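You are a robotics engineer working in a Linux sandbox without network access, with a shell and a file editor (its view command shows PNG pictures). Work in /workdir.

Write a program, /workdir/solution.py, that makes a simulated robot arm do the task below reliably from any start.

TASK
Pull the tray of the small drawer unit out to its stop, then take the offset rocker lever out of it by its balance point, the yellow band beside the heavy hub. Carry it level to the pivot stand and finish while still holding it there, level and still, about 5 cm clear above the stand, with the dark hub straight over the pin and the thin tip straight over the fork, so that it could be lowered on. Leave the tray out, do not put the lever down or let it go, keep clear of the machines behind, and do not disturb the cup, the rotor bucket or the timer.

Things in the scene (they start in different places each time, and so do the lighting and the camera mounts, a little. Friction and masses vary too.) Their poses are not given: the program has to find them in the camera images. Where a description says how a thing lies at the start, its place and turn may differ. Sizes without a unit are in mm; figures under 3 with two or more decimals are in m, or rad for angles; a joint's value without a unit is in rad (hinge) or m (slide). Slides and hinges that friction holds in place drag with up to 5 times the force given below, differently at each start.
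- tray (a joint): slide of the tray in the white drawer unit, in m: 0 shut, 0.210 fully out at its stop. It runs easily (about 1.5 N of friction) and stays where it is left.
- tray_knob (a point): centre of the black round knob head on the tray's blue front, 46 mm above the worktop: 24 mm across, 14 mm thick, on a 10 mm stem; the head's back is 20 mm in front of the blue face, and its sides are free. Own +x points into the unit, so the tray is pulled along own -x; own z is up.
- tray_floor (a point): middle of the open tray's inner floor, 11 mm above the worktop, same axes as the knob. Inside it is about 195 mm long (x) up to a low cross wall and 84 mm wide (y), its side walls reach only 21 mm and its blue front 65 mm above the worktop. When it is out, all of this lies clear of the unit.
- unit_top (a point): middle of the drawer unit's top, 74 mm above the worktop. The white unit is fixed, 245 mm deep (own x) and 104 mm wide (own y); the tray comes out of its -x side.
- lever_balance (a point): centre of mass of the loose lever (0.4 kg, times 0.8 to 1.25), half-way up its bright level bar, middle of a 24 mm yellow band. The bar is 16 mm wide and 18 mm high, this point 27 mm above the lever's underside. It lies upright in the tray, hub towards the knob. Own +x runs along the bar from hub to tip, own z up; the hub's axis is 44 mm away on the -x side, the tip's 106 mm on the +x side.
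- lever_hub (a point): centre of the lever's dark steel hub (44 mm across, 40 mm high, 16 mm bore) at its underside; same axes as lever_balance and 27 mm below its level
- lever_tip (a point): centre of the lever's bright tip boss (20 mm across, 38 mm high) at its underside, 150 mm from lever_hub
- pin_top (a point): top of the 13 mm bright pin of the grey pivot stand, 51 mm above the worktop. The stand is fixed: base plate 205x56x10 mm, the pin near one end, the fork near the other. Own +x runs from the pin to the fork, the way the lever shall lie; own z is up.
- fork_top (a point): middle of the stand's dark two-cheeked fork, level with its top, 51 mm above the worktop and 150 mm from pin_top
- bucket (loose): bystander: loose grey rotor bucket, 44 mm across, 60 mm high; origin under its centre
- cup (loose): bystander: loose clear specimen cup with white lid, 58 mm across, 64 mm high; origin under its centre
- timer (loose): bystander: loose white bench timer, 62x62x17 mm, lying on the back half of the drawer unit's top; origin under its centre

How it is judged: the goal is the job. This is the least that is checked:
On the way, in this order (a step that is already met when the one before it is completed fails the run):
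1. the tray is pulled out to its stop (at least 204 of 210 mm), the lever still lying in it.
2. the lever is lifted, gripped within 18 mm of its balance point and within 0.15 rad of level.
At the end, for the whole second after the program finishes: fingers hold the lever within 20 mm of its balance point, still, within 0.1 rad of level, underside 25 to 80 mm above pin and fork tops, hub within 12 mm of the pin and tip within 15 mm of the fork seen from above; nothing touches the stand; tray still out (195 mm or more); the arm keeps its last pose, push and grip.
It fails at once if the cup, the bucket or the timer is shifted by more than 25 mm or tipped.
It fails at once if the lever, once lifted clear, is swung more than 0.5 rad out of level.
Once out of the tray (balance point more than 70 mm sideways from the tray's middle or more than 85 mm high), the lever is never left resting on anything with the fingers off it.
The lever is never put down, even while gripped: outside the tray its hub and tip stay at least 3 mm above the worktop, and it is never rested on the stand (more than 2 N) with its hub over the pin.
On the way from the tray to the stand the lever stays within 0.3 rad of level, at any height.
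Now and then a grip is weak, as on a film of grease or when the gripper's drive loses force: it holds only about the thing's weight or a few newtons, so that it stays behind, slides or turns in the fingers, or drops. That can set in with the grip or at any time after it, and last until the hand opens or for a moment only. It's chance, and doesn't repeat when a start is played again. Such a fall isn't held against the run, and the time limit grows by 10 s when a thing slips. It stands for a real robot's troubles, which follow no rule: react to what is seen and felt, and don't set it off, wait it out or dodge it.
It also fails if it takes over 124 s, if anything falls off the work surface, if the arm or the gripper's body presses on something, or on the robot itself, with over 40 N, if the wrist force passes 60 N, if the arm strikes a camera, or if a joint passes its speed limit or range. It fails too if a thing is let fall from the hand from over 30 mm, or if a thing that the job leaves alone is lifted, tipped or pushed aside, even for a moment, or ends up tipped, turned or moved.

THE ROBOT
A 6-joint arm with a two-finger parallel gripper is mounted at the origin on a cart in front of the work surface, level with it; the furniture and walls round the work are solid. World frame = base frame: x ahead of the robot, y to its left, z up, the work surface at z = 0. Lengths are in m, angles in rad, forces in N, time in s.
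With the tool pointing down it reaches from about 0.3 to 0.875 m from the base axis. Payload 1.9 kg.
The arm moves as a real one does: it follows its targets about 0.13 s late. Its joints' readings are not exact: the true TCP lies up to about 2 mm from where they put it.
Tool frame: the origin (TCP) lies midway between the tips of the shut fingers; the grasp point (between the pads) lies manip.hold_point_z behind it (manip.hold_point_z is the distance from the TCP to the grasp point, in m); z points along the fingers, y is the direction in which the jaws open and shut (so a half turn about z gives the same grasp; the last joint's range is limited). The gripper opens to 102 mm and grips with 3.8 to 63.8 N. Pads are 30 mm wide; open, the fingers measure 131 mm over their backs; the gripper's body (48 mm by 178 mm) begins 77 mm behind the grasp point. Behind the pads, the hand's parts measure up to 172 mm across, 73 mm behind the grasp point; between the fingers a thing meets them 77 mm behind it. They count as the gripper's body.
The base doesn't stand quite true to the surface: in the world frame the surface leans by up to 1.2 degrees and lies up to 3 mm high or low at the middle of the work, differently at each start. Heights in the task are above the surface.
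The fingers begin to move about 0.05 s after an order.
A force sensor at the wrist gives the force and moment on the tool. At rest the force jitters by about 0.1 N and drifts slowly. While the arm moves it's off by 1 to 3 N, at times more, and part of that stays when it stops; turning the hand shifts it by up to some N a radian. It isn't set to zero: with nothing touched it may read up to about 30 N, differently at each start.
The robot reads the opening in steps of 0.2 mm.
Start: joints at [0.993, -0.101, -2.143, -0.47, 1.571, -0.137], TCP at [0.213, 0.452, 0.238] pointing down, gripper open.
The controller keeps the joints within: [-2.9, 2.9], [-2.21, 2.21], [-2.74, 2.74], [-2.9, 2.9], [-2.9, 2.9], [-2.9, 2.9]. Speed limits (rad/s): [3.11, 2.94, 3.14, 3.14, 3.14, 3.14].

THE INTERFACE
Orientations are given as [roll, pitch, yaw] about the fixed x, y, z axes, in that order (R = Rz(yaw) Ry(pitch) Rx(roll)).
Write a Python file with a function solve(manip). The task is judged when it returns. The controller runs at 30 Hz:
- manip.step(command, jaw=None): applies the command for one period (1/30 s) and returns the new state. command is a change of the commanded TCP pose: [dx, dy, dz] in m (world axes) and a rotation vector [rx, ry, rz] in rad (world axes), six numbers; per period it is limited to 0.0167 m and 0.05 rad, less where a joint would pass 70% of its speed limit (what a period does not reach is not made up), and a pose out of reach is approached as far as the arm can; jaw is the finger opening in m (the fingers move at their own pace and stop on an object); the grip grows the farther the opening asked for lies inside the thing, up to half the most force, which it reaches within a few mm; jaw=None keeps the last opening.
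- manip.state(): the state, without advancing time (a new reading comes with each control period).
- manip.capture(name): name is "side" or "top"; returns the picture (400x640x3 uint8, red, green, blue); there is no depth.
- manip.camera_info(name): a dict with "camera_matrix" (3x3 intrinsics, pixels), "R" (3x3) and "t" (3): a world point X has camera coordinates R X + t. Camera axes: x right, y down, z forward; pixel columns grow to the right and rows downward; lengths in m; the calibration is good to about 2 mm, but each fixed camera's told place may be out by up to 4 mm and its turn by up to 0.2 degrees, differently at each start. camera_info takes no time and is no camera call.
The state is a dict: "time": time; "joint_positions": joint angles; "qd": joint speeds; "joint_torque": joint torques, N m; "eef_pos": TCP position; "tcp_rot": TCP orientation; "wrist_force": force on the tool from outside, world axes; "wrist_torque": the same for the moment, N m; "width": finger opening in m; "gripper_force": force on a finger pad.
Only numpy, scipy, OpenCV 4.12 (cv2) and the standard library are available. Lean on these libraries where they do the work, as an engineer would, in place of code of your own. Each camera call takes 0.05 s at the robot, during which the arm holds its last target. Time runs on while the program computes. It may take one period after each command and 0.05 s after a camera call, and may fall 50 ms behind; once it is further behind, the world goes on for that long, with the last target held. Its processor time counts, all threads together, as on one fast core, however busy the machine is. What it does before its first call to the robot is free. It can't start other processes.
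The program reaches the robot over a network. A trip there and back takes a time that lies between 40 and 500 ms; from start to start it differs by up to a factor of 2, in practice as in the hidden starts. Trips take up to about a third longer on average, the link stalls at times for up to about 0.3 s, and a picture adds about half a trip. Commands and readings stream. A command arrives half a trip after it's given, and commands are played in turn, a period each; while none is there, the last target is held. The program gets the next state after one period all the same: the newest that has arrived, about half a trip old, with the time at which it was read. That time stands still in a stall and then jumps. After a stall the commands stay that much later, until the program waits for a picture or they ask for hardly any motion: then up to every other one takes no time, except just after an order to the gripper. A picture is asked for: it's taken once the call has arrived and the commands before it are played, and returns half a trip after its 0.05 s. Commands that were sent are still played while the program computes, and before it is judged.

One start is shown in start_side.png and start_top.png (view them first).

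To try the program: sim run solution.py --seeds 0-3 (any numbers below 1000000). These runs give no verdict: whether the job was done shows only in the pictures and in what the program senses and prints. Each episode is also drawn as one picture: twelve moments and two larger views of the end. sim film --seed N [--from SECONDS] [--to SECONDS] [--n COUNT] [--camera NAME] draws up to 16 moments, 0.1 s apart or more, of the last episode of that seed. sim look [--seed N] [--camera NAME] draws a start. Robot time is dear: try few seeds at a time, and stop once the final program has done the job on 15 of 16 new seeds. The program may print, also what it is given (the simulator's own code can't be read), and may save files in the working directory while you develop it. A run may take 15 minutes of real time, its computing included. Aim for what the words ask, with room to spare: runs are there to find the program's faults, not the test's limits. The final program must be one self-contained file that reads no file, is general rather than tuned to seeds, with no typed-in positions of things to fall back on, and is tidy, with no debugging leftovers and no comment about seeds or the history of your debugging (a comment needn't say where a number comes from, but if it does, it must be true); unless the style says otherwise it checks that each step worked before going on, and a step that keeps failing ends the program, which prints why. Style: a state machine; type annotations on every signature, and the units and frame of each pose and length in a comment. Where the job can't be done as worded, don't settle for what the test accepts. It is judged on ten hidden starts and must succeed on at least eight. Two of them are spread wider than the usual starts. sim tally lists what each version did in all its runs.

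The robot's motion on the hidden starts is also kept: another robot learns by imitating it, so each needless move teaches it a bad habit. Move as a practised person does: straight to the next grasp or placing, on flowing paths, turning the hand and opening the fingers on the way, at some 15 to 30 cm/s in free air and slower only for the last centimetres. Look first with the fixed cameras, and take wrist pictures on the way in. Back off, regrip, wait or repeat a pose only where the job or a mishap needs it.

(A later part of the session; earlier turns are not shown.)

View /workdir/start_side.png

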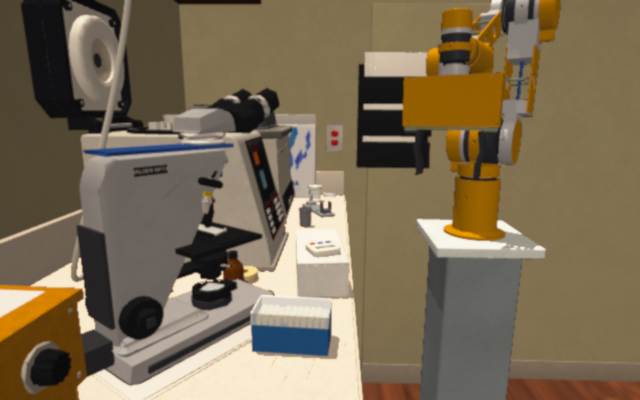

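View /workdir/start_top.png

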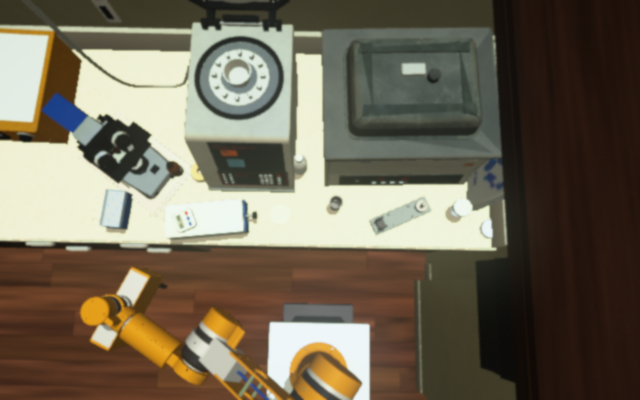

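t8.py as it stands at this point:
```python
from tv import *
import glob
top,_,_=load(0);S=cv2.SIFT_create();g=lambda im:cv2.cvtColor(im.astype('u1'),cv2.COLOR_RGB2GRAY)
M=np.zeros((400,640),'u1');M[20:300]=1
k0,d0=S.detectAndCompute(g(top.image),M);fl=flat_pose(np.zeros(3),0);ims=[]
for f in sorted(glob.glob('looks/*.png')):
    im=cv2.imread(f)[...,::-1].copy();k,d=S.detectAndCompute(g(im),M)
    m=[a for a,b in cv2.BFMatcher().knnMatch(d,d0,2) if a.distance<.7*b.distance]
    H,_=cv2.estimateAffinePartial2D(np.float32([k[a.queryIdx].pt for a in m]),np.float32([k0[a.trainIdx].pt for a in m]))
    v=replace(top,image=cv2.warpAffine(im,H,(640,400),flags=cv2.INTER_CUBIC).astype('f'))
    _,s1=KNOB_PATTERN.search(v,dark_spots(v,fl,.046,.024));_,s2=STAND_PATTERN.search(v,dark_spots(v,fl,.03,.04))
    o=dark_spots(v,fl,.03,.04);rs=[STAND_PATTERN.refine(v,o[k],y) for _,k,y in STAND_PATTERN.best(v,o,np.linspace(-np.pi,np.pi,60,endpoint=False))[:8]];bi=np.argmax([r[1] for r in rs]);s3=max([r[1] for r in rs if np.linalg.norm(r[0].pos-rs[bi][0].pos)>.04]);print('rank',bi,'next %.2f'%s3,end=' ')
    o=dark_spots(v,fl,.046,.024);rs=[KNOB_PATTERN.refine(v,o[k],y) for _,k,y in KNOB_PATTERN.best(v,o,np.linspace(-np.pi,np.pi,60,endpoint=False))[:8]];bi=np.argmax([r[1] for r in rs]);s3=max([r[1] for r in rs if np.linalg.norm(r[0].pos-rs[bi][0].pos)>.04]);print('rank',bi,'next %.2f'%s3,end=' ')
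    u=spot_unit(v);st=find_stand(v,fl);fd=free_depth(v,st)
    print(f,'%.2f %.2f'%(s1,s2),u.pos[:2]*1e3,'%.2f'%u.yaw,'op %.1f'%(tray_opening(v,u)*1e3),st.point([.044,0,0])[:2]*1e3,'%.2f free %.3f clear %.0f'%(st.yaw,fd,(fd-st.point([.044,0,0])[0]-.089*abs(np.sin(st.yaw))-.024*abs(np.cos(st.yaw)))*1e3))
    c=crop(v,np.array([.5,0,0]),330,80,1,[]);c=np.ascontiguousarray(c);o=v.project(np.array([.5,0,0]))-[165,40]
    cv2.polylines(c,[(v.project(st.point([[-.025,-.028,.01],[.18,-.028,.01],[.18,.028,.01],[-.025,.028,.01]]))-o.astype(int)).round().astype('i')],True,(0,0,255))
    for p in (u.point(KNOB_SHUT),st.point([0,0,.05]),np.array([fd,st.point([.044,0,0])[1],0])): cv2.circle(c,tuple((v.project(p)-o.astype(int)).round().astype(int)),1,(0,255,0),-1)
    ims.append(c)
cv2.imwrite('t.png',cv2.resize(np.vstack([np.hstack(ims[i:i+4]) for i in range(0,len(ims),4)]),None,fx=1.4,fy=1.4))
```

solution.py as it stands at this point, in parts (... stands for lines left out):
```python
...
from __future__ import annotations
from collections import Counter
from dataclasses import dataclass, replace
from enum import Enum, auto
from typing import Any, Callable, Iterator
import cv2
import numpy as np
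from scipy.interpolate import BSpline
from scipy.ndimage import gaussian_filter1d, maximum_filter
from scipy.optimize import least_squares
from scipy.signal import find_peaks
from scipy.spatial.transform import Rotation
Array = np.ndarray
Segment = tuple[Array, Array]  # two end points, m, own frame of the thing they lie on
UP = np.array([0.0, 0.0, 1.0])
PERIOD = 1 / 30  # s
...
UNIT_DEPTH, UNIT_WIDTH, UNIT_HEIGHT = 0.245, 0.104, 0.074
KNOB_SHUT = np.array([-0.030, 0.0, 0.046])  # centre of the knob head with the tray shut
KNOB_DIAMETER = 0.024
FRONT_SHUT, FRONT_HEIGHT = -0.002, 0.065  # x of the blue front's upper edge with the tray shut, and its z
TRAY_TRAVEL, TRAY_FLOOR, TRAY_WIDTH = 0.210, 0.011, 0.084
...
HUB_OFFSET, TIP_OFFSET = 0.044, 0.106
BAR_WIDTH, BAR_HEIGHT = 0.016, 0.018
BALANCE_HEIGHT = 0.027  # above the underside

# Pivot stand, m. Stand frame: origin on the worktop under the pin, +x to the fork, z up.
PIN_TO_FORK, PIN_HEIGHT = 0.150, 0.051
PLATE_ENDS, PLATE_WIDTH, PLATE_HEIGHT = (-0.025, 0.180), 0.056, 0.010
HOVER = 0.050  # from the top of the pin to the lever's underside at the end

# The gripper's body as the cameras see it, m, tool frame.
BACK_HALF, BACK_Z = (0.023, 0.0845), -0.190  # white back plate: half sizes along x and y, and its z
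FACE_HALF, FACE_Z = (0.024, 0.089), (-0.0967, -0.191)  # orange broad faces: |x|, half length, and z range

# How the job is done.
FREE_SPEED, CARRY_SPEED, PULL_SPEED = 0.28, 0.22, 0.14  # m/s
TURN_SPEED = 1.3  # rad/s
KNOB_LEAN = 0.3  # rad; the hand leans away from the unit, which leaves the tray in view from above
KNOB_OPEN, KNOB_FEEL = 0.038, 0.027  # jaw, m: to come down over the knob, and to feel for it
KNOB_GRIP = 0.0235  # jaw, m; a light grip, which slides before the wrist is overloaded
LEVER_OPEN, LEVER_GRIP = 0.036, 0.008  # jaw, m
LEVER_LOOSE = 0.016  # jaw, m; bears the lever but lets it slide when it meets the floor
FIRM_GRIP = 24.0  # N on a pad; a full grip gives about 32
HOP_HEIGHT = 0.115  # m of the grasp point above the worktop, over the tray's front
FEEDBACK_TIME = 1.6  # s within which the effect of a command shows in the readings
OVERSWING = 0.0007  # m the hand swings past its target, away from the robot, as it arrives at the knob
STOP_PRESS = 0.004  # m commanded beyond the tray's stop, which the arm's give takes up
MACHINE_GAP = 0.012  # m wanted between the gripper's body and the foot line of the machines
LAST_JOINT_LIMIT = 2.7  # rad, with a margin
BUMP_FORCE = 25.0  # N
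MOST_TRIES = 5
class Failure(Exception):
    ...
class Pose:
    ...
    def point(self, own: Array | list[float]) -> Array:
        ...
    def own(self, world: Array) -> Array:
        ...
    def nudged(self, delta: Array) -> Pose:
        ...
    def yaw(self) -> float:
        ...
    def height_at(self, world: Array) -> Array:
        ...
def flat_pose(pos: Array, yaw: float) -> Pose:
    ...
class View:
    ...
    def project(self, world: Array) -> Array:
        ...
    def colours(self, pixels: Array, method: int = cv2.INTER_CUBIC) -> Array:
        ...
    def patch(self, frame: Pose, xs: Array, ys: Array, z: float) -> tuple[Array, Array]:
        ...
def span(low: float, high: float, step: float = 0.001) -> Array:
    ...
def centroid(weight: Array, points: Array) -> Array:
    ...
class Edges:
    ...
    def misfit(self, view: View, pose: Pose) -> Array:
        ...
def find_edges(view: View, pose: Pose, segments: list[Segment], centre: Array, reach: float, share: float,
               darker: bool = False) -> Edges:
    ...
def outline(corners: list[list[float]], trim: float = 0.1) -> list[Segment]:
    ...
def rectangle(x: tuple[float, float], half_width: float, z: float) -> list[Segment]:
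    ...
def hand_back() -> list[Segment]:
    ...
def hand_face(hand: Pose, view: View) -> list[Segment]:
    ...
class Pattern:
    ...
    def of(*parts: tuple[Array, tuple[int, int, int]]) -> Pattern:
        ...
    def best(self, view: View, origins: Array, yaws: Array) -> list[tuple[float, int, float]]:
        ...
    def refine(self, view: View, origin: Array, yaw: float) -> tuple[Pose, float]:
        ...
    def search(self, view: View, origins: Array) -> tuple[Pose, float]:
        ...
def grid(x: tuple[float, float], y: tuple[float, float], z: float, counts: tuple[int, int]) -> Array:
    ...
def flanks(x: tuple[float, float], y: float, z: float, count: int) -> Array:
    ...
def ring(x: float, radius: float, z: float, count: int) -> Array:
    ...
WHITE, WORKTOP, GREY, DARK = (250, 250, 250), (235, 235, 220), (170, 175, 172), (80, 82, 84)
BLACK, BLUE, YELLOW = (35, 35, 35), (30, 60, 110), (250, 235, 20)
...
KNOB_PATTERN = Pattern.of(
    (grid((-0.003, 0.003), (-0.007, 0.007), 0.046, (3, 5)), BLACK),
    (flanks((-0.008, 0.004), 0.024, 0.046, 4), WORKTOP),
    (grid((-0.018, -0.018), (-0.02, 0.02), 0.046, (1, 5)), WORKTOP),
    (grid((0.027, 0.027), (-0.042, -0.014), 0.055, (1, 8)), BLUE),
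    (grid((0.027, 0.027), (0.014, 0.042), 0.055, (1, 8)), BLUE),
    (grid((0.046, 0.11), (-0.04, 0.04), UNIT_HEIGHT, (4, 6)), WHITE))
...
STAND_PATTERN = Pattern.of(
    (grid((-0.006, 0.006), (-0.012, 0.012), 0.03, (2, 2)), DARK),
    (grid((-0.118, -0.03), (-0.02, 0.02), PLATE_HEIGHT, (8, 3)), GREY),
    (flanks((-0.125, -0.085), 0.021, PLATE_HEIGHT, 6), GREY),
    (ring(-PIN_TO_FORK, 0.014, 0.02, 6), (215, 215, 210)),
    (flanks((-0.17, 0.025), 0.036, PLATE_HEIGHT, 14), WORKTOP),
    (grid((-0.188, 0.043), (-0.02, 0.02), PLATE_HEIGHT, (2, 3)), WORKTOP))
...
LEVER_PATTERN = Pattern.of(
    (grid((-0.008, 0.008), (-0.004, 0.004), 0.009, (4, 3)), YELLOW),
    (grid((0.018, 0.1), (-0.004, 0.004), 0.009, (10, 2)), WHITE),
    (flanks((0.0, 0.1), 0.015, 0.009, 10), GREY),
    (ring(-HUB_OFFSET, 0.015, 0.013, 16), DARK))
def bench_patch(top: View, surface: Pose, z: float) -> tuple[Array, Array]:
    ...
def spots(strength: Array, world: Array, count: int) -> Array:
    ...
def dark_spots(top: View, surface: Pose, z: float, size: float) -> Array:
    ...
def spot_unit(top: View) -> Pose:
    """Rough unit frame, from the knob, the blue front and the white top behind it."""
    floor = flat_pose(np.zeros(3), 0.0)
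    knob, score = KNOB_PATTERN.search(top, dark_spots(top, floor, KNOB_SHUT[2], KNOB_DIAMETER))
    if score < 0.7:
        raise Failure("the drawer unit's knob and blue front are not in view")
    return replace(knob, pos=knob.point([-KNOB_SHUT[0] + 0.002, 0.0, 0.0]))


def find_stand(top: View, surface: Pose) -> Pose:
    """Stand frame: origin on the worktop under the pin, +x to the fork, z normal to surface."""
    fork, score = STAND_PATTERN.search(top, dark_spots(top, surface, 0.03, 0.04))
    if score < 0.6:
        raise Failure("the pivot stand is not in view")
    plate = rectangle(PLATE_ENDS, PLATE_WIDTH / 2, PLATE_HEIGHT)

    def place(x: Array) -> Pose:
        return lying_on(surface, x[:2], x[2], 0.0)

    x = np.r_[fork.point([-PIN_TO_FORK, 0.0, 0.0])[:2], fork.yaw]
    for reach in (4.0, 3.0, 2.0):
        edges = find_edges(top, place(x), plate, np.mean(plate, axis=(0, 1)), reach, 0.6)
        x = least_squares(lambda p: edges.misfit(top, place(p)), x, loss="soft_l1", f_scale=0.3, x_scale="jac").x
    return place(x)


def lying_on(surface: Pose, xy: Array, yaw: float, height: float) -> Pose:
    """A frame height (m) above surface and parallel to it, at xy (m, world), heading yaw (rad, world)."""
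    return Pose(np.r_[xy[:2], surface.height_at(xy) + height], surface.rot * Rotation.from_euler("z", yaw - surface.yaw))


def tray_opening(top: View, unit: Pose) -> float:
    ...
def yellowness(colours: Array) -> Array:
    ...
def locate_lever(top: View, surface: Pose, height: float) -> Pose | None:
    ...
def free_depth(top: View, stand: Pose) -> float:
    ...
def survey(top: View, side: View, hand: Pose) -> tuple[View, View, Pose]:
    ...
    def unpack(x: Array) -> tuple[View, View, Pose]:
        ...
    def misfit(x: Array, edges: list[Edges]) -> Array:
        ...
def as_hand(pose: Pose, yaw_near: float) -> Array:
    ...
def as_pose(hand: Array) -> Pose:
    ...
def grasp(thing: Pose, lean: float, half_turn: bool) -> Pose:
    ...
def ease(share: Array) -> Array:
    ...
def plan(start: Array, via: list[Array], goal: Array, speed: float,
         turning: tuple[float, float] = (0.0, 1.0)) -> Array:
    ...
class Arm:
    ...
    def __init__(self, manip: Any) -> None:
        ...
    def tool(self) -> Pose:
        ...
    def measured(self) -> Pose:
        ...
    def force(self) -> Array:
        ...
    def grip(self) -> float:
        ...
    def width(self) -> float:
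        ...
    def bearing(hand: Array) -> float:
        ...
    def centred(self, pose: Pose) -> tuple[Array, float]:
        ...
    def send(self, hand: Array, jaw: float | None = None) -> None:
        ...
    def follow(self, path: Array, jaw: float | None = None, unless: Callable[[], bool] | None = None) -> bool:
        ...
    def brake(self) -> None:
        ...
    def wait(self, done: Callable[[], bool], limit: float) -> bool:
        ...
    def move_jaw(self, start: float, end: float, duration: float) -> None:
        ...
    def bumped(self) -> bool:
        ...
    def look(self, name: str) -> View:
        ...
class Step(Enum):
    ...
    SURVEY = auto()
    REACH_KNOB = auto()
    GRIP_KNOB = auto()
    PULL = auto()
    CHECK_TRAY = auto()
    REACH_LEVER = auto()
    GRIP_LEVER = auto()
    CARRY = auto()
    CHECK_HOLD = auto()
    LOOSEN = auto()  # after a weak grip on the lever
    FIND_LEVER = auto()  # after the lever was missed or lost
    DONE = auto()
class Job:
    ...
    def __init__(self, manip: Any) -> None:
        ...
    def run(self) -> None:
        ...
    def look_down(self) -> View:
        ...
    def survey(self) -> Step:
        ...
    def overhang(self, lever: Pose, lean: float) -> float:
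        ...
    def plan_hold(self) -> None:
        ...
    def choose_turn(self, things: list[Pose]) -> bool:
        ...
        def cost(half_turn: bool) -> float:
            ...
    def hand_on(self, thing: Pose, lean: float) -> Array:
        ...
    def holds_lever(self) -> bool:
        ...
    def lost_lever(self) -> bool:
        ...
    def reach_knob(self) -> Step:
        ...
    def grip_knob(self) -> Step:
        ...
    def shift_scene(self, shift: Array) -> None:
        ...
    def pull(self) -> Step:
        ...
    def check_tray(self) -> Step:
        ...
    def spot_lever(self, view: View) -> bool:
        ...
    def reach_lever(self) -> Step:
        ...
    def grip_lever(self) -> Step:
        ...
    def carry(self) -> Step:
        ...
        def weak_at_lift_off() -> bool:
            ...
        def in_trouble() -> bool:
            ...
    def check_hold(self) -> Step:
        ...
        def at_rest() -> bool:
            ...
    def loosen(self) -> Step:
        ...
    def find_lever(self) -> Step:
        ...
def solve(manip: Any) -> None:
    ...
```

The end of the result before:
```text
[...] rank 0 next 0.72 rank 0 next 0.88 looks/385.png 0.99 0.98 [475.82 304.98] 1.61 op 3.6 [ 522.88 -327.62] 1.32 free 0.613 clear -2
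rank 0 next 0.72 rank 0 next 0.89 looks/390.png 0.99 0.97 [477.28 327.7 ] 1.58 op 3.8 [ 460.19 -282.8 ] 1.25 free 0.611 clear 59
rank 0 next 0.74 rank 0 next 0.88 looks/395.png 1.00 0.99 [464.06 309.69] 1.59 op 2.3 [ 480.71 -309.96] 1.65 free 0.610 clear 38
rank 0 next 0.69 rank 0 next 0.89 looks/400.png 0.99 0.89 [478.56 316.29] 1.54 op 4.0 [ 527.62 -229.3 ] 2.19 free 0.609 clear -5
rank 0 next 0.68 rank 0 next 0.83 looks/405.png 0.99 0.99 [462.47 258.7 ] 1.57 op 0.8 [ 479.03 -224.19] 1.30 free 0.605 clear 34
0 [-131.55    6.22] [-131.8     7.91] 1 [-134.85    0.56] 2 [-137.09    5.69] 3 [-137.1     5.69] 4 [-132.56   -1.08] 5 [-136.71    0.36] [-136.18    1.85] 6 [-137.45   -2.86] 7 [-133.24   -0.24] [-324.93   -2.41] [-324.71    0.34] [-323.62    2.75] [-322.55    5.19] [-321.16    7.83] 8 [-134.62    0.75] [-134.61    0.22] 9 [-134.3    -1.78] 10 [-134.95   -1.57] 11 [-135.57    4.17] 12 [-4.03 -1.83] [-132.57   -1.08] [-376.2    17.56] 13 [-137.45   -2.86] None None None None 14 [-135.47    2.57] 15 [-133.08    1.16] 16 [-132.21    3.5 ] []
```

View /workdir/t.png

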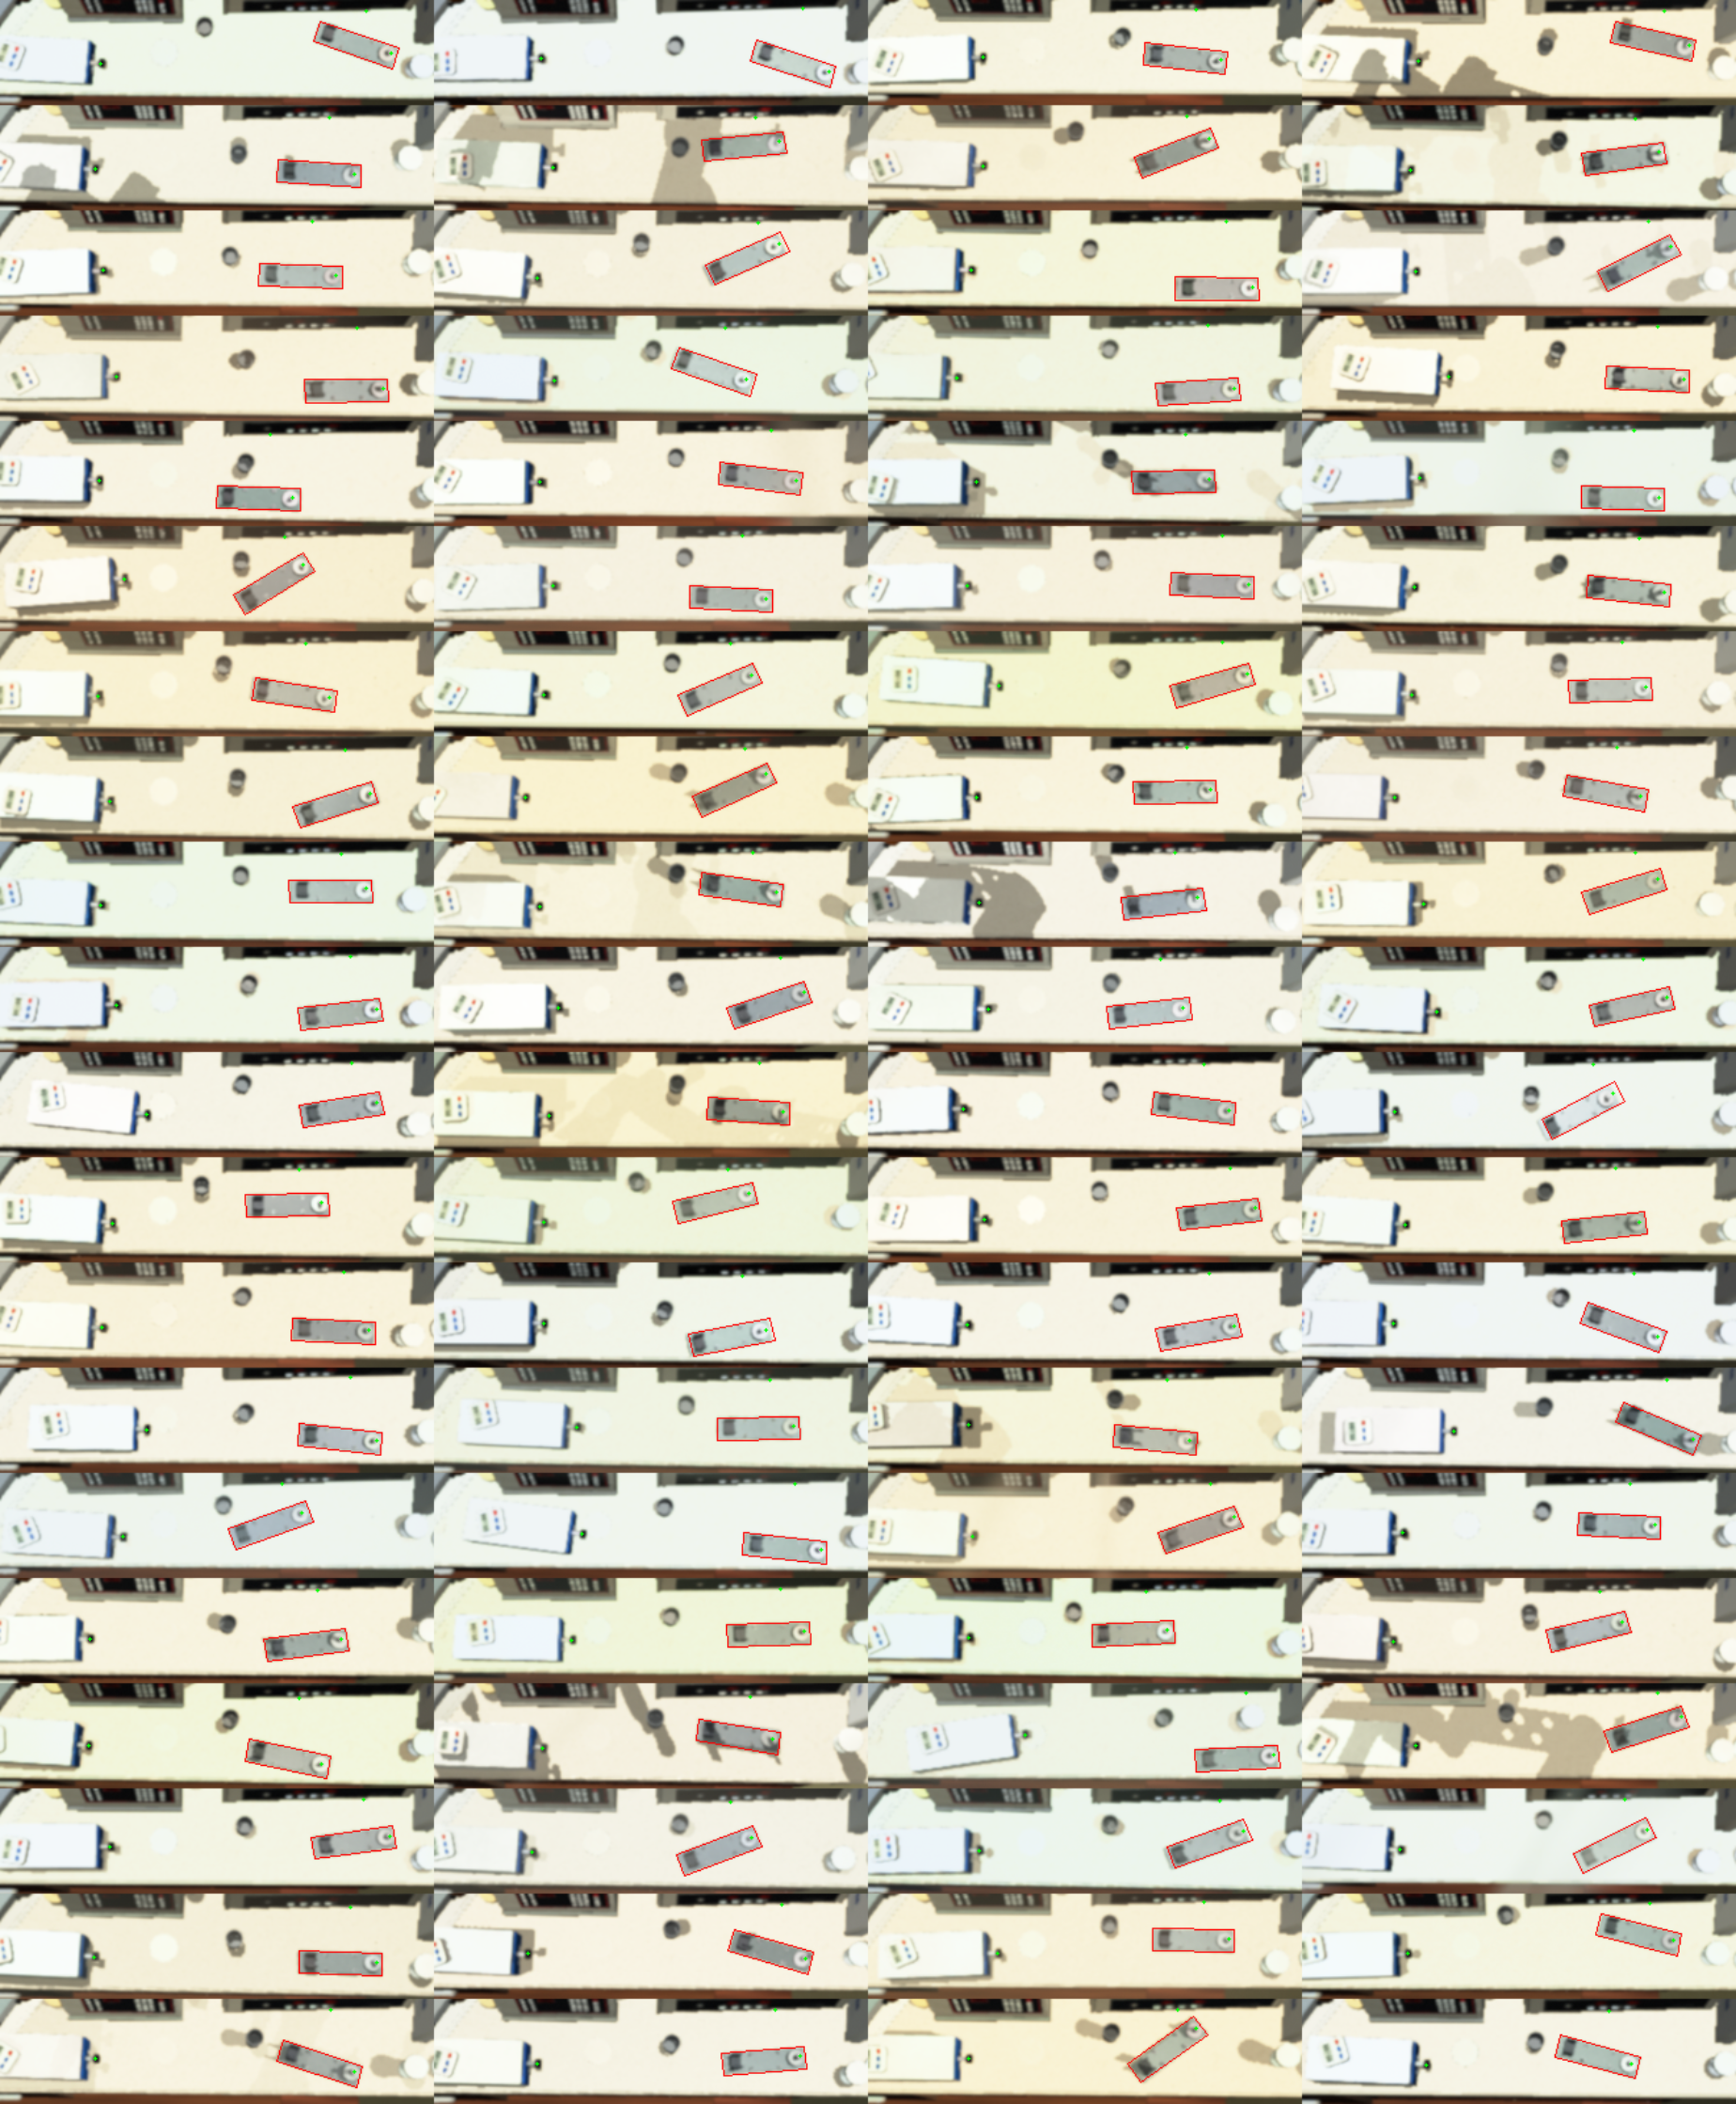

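```bash
cd /workdir; python3 - <<'E'
s=open('solution.py').read()
a=s.index("    x = np.r_[fork.point([-PIN_TO_FORK");b=s.index("def lying_on")
s=s[:a]+'''    def fit(x: Array, sides: list[Segment], reach: float) -> Array:
        edges = find_edges(top, place(x), sides, np.mean(plate, axis=(0, 1)), reach, 0.6)
        return least_squares(lambda p: np.r_[edges.misfit(top, place(p)), 30 * (p - x)], x,
                             loss="soft_l1", f_scale=0.3, x_scale="jac").x

    x = fit(np.r_[fork.point([-PIN_TO_FORK, 0.0, 0.0])[:2], fork.yaw], plate[1::2], 4.0)
    x[:2] = place(x).point([lengthwise_shift(top, place(x)), 0.0, 0.0])[:2]
    return place(fit(x, plate, 1.4))


def lengthwise_shift(top: View, stand: Pose) -> float:
    """Shift (m) along the stand's x that best matches the ends of its plate and of its fork together."""
    shifts = span(-0.018, 0.018, 0.0005)
    score = np.zeros(len(shifts))
    for x, z, rising in ((PLATE_ENDS[0], PLATE_HEIGHT, -1), (PLATE_ENDS[1], PLATE_HEIGHT, 1),
                         (PIN_TO_FORK - FORK_LENGTH / 2, FORK_SEAT, -1), (PIN_TO_FORK + FORK_LENGTH / 2, FORK_SEAT, 1)):
        colours, _ = top.patch(stand, x + shifts, span(-0.02, 0.02, 0.004), z)
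        slope = gaussian_filter1d(colours.mean(axis=2), 2.0, axis=0, order=1, mode="nearest")
        score += np.sqrt(np.clip(rising * slope, 0, None)).mean(axis=1)
    return float(shifts[score.argmax()])


'''+s[b:]
s=s.replace("HOVER = 0.050","FORK_LENGTH, FORK_SEAT = 0.025, 0.025  # its size along x, and the z of the seat between its cheeks\nHOVER = 0.050")
s=s.replace('''    if score < 0.6:
        raise Failure("the pivot''','''    if score < 0.7:
        raise Failure("the pivot''')
open('solution.py','w').write(s)
t=open('t8.py').read()
a=t.index("    o=dark_spots");b=t.index("    u=spot_unit")
t=t[:a]+t[b:t.index("    print(f,")]+'''    c,_=v.patch(st,span(-.045,.2,.0007),span(-.036,.036,.0007),.01);c=np.clip(c.transpose(1,0,2)[...,::-1],0,255).astype('u1').copy()
    for p in ([-.025,-.028,.01],[.18,-.028,.01],[.18,.028,.01],[-.025,.028,.01],[0,0,.02],[.15,0,.025]):
        w=st.point(p);cam=v.camera.pos;w=cam+(w-cam)*(cam[2]-.01)/(cam[2]-w[2]);q=st.own(w);cv2.circle(c,(round((q[0]+.045)/.0007),round((q[1]+.036)/.0007)),2,(0,0,255),-1)
    cv2.putText(c,f[6:9],(150,55),0,.5,(0,0,0));ims.append(c);print('%.1f'%(lengthwise_shift(v,st)*1e3),end=' ')
cv2.imwrite('t.png',np.vstack([np.hstack(ims[i:i+5]) for i in range(0,len(ims),5)]))
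'''
open('t8.py','w').write(t)
E
python3 t8.py
```

View /workdir/t.png

```text
1.0 0.5 0.5 1.0 1.0 0.0 0.0 0.0 0.5 0.5 1.0 1.0 1.0 0.0 1.0 1.5 0.0 0.5 1.0 0.5 1.0 0.5 1.0 -0.5 1.0 1.0 0.5 0.5 1.0 0.5 1.0 1.0 -0.5 -1.0 1.0 1.0 0.5 0.5 1.0 1.5 1.0 0.5 1.0 1.0 0.0 0.5 1.0 1.0 0.5 0.0 1.0 1.0 1.0 1.5 1.0 0.0 1.0 1.0 0.5 1.0 0.0 2.0 0.5 1.0 0.5 0.5 0.5 0.0 1.0 1.0 0.5 1.0 0.5 0.5 1.0 0.5 0.5 1.5 0.5 0.5
```

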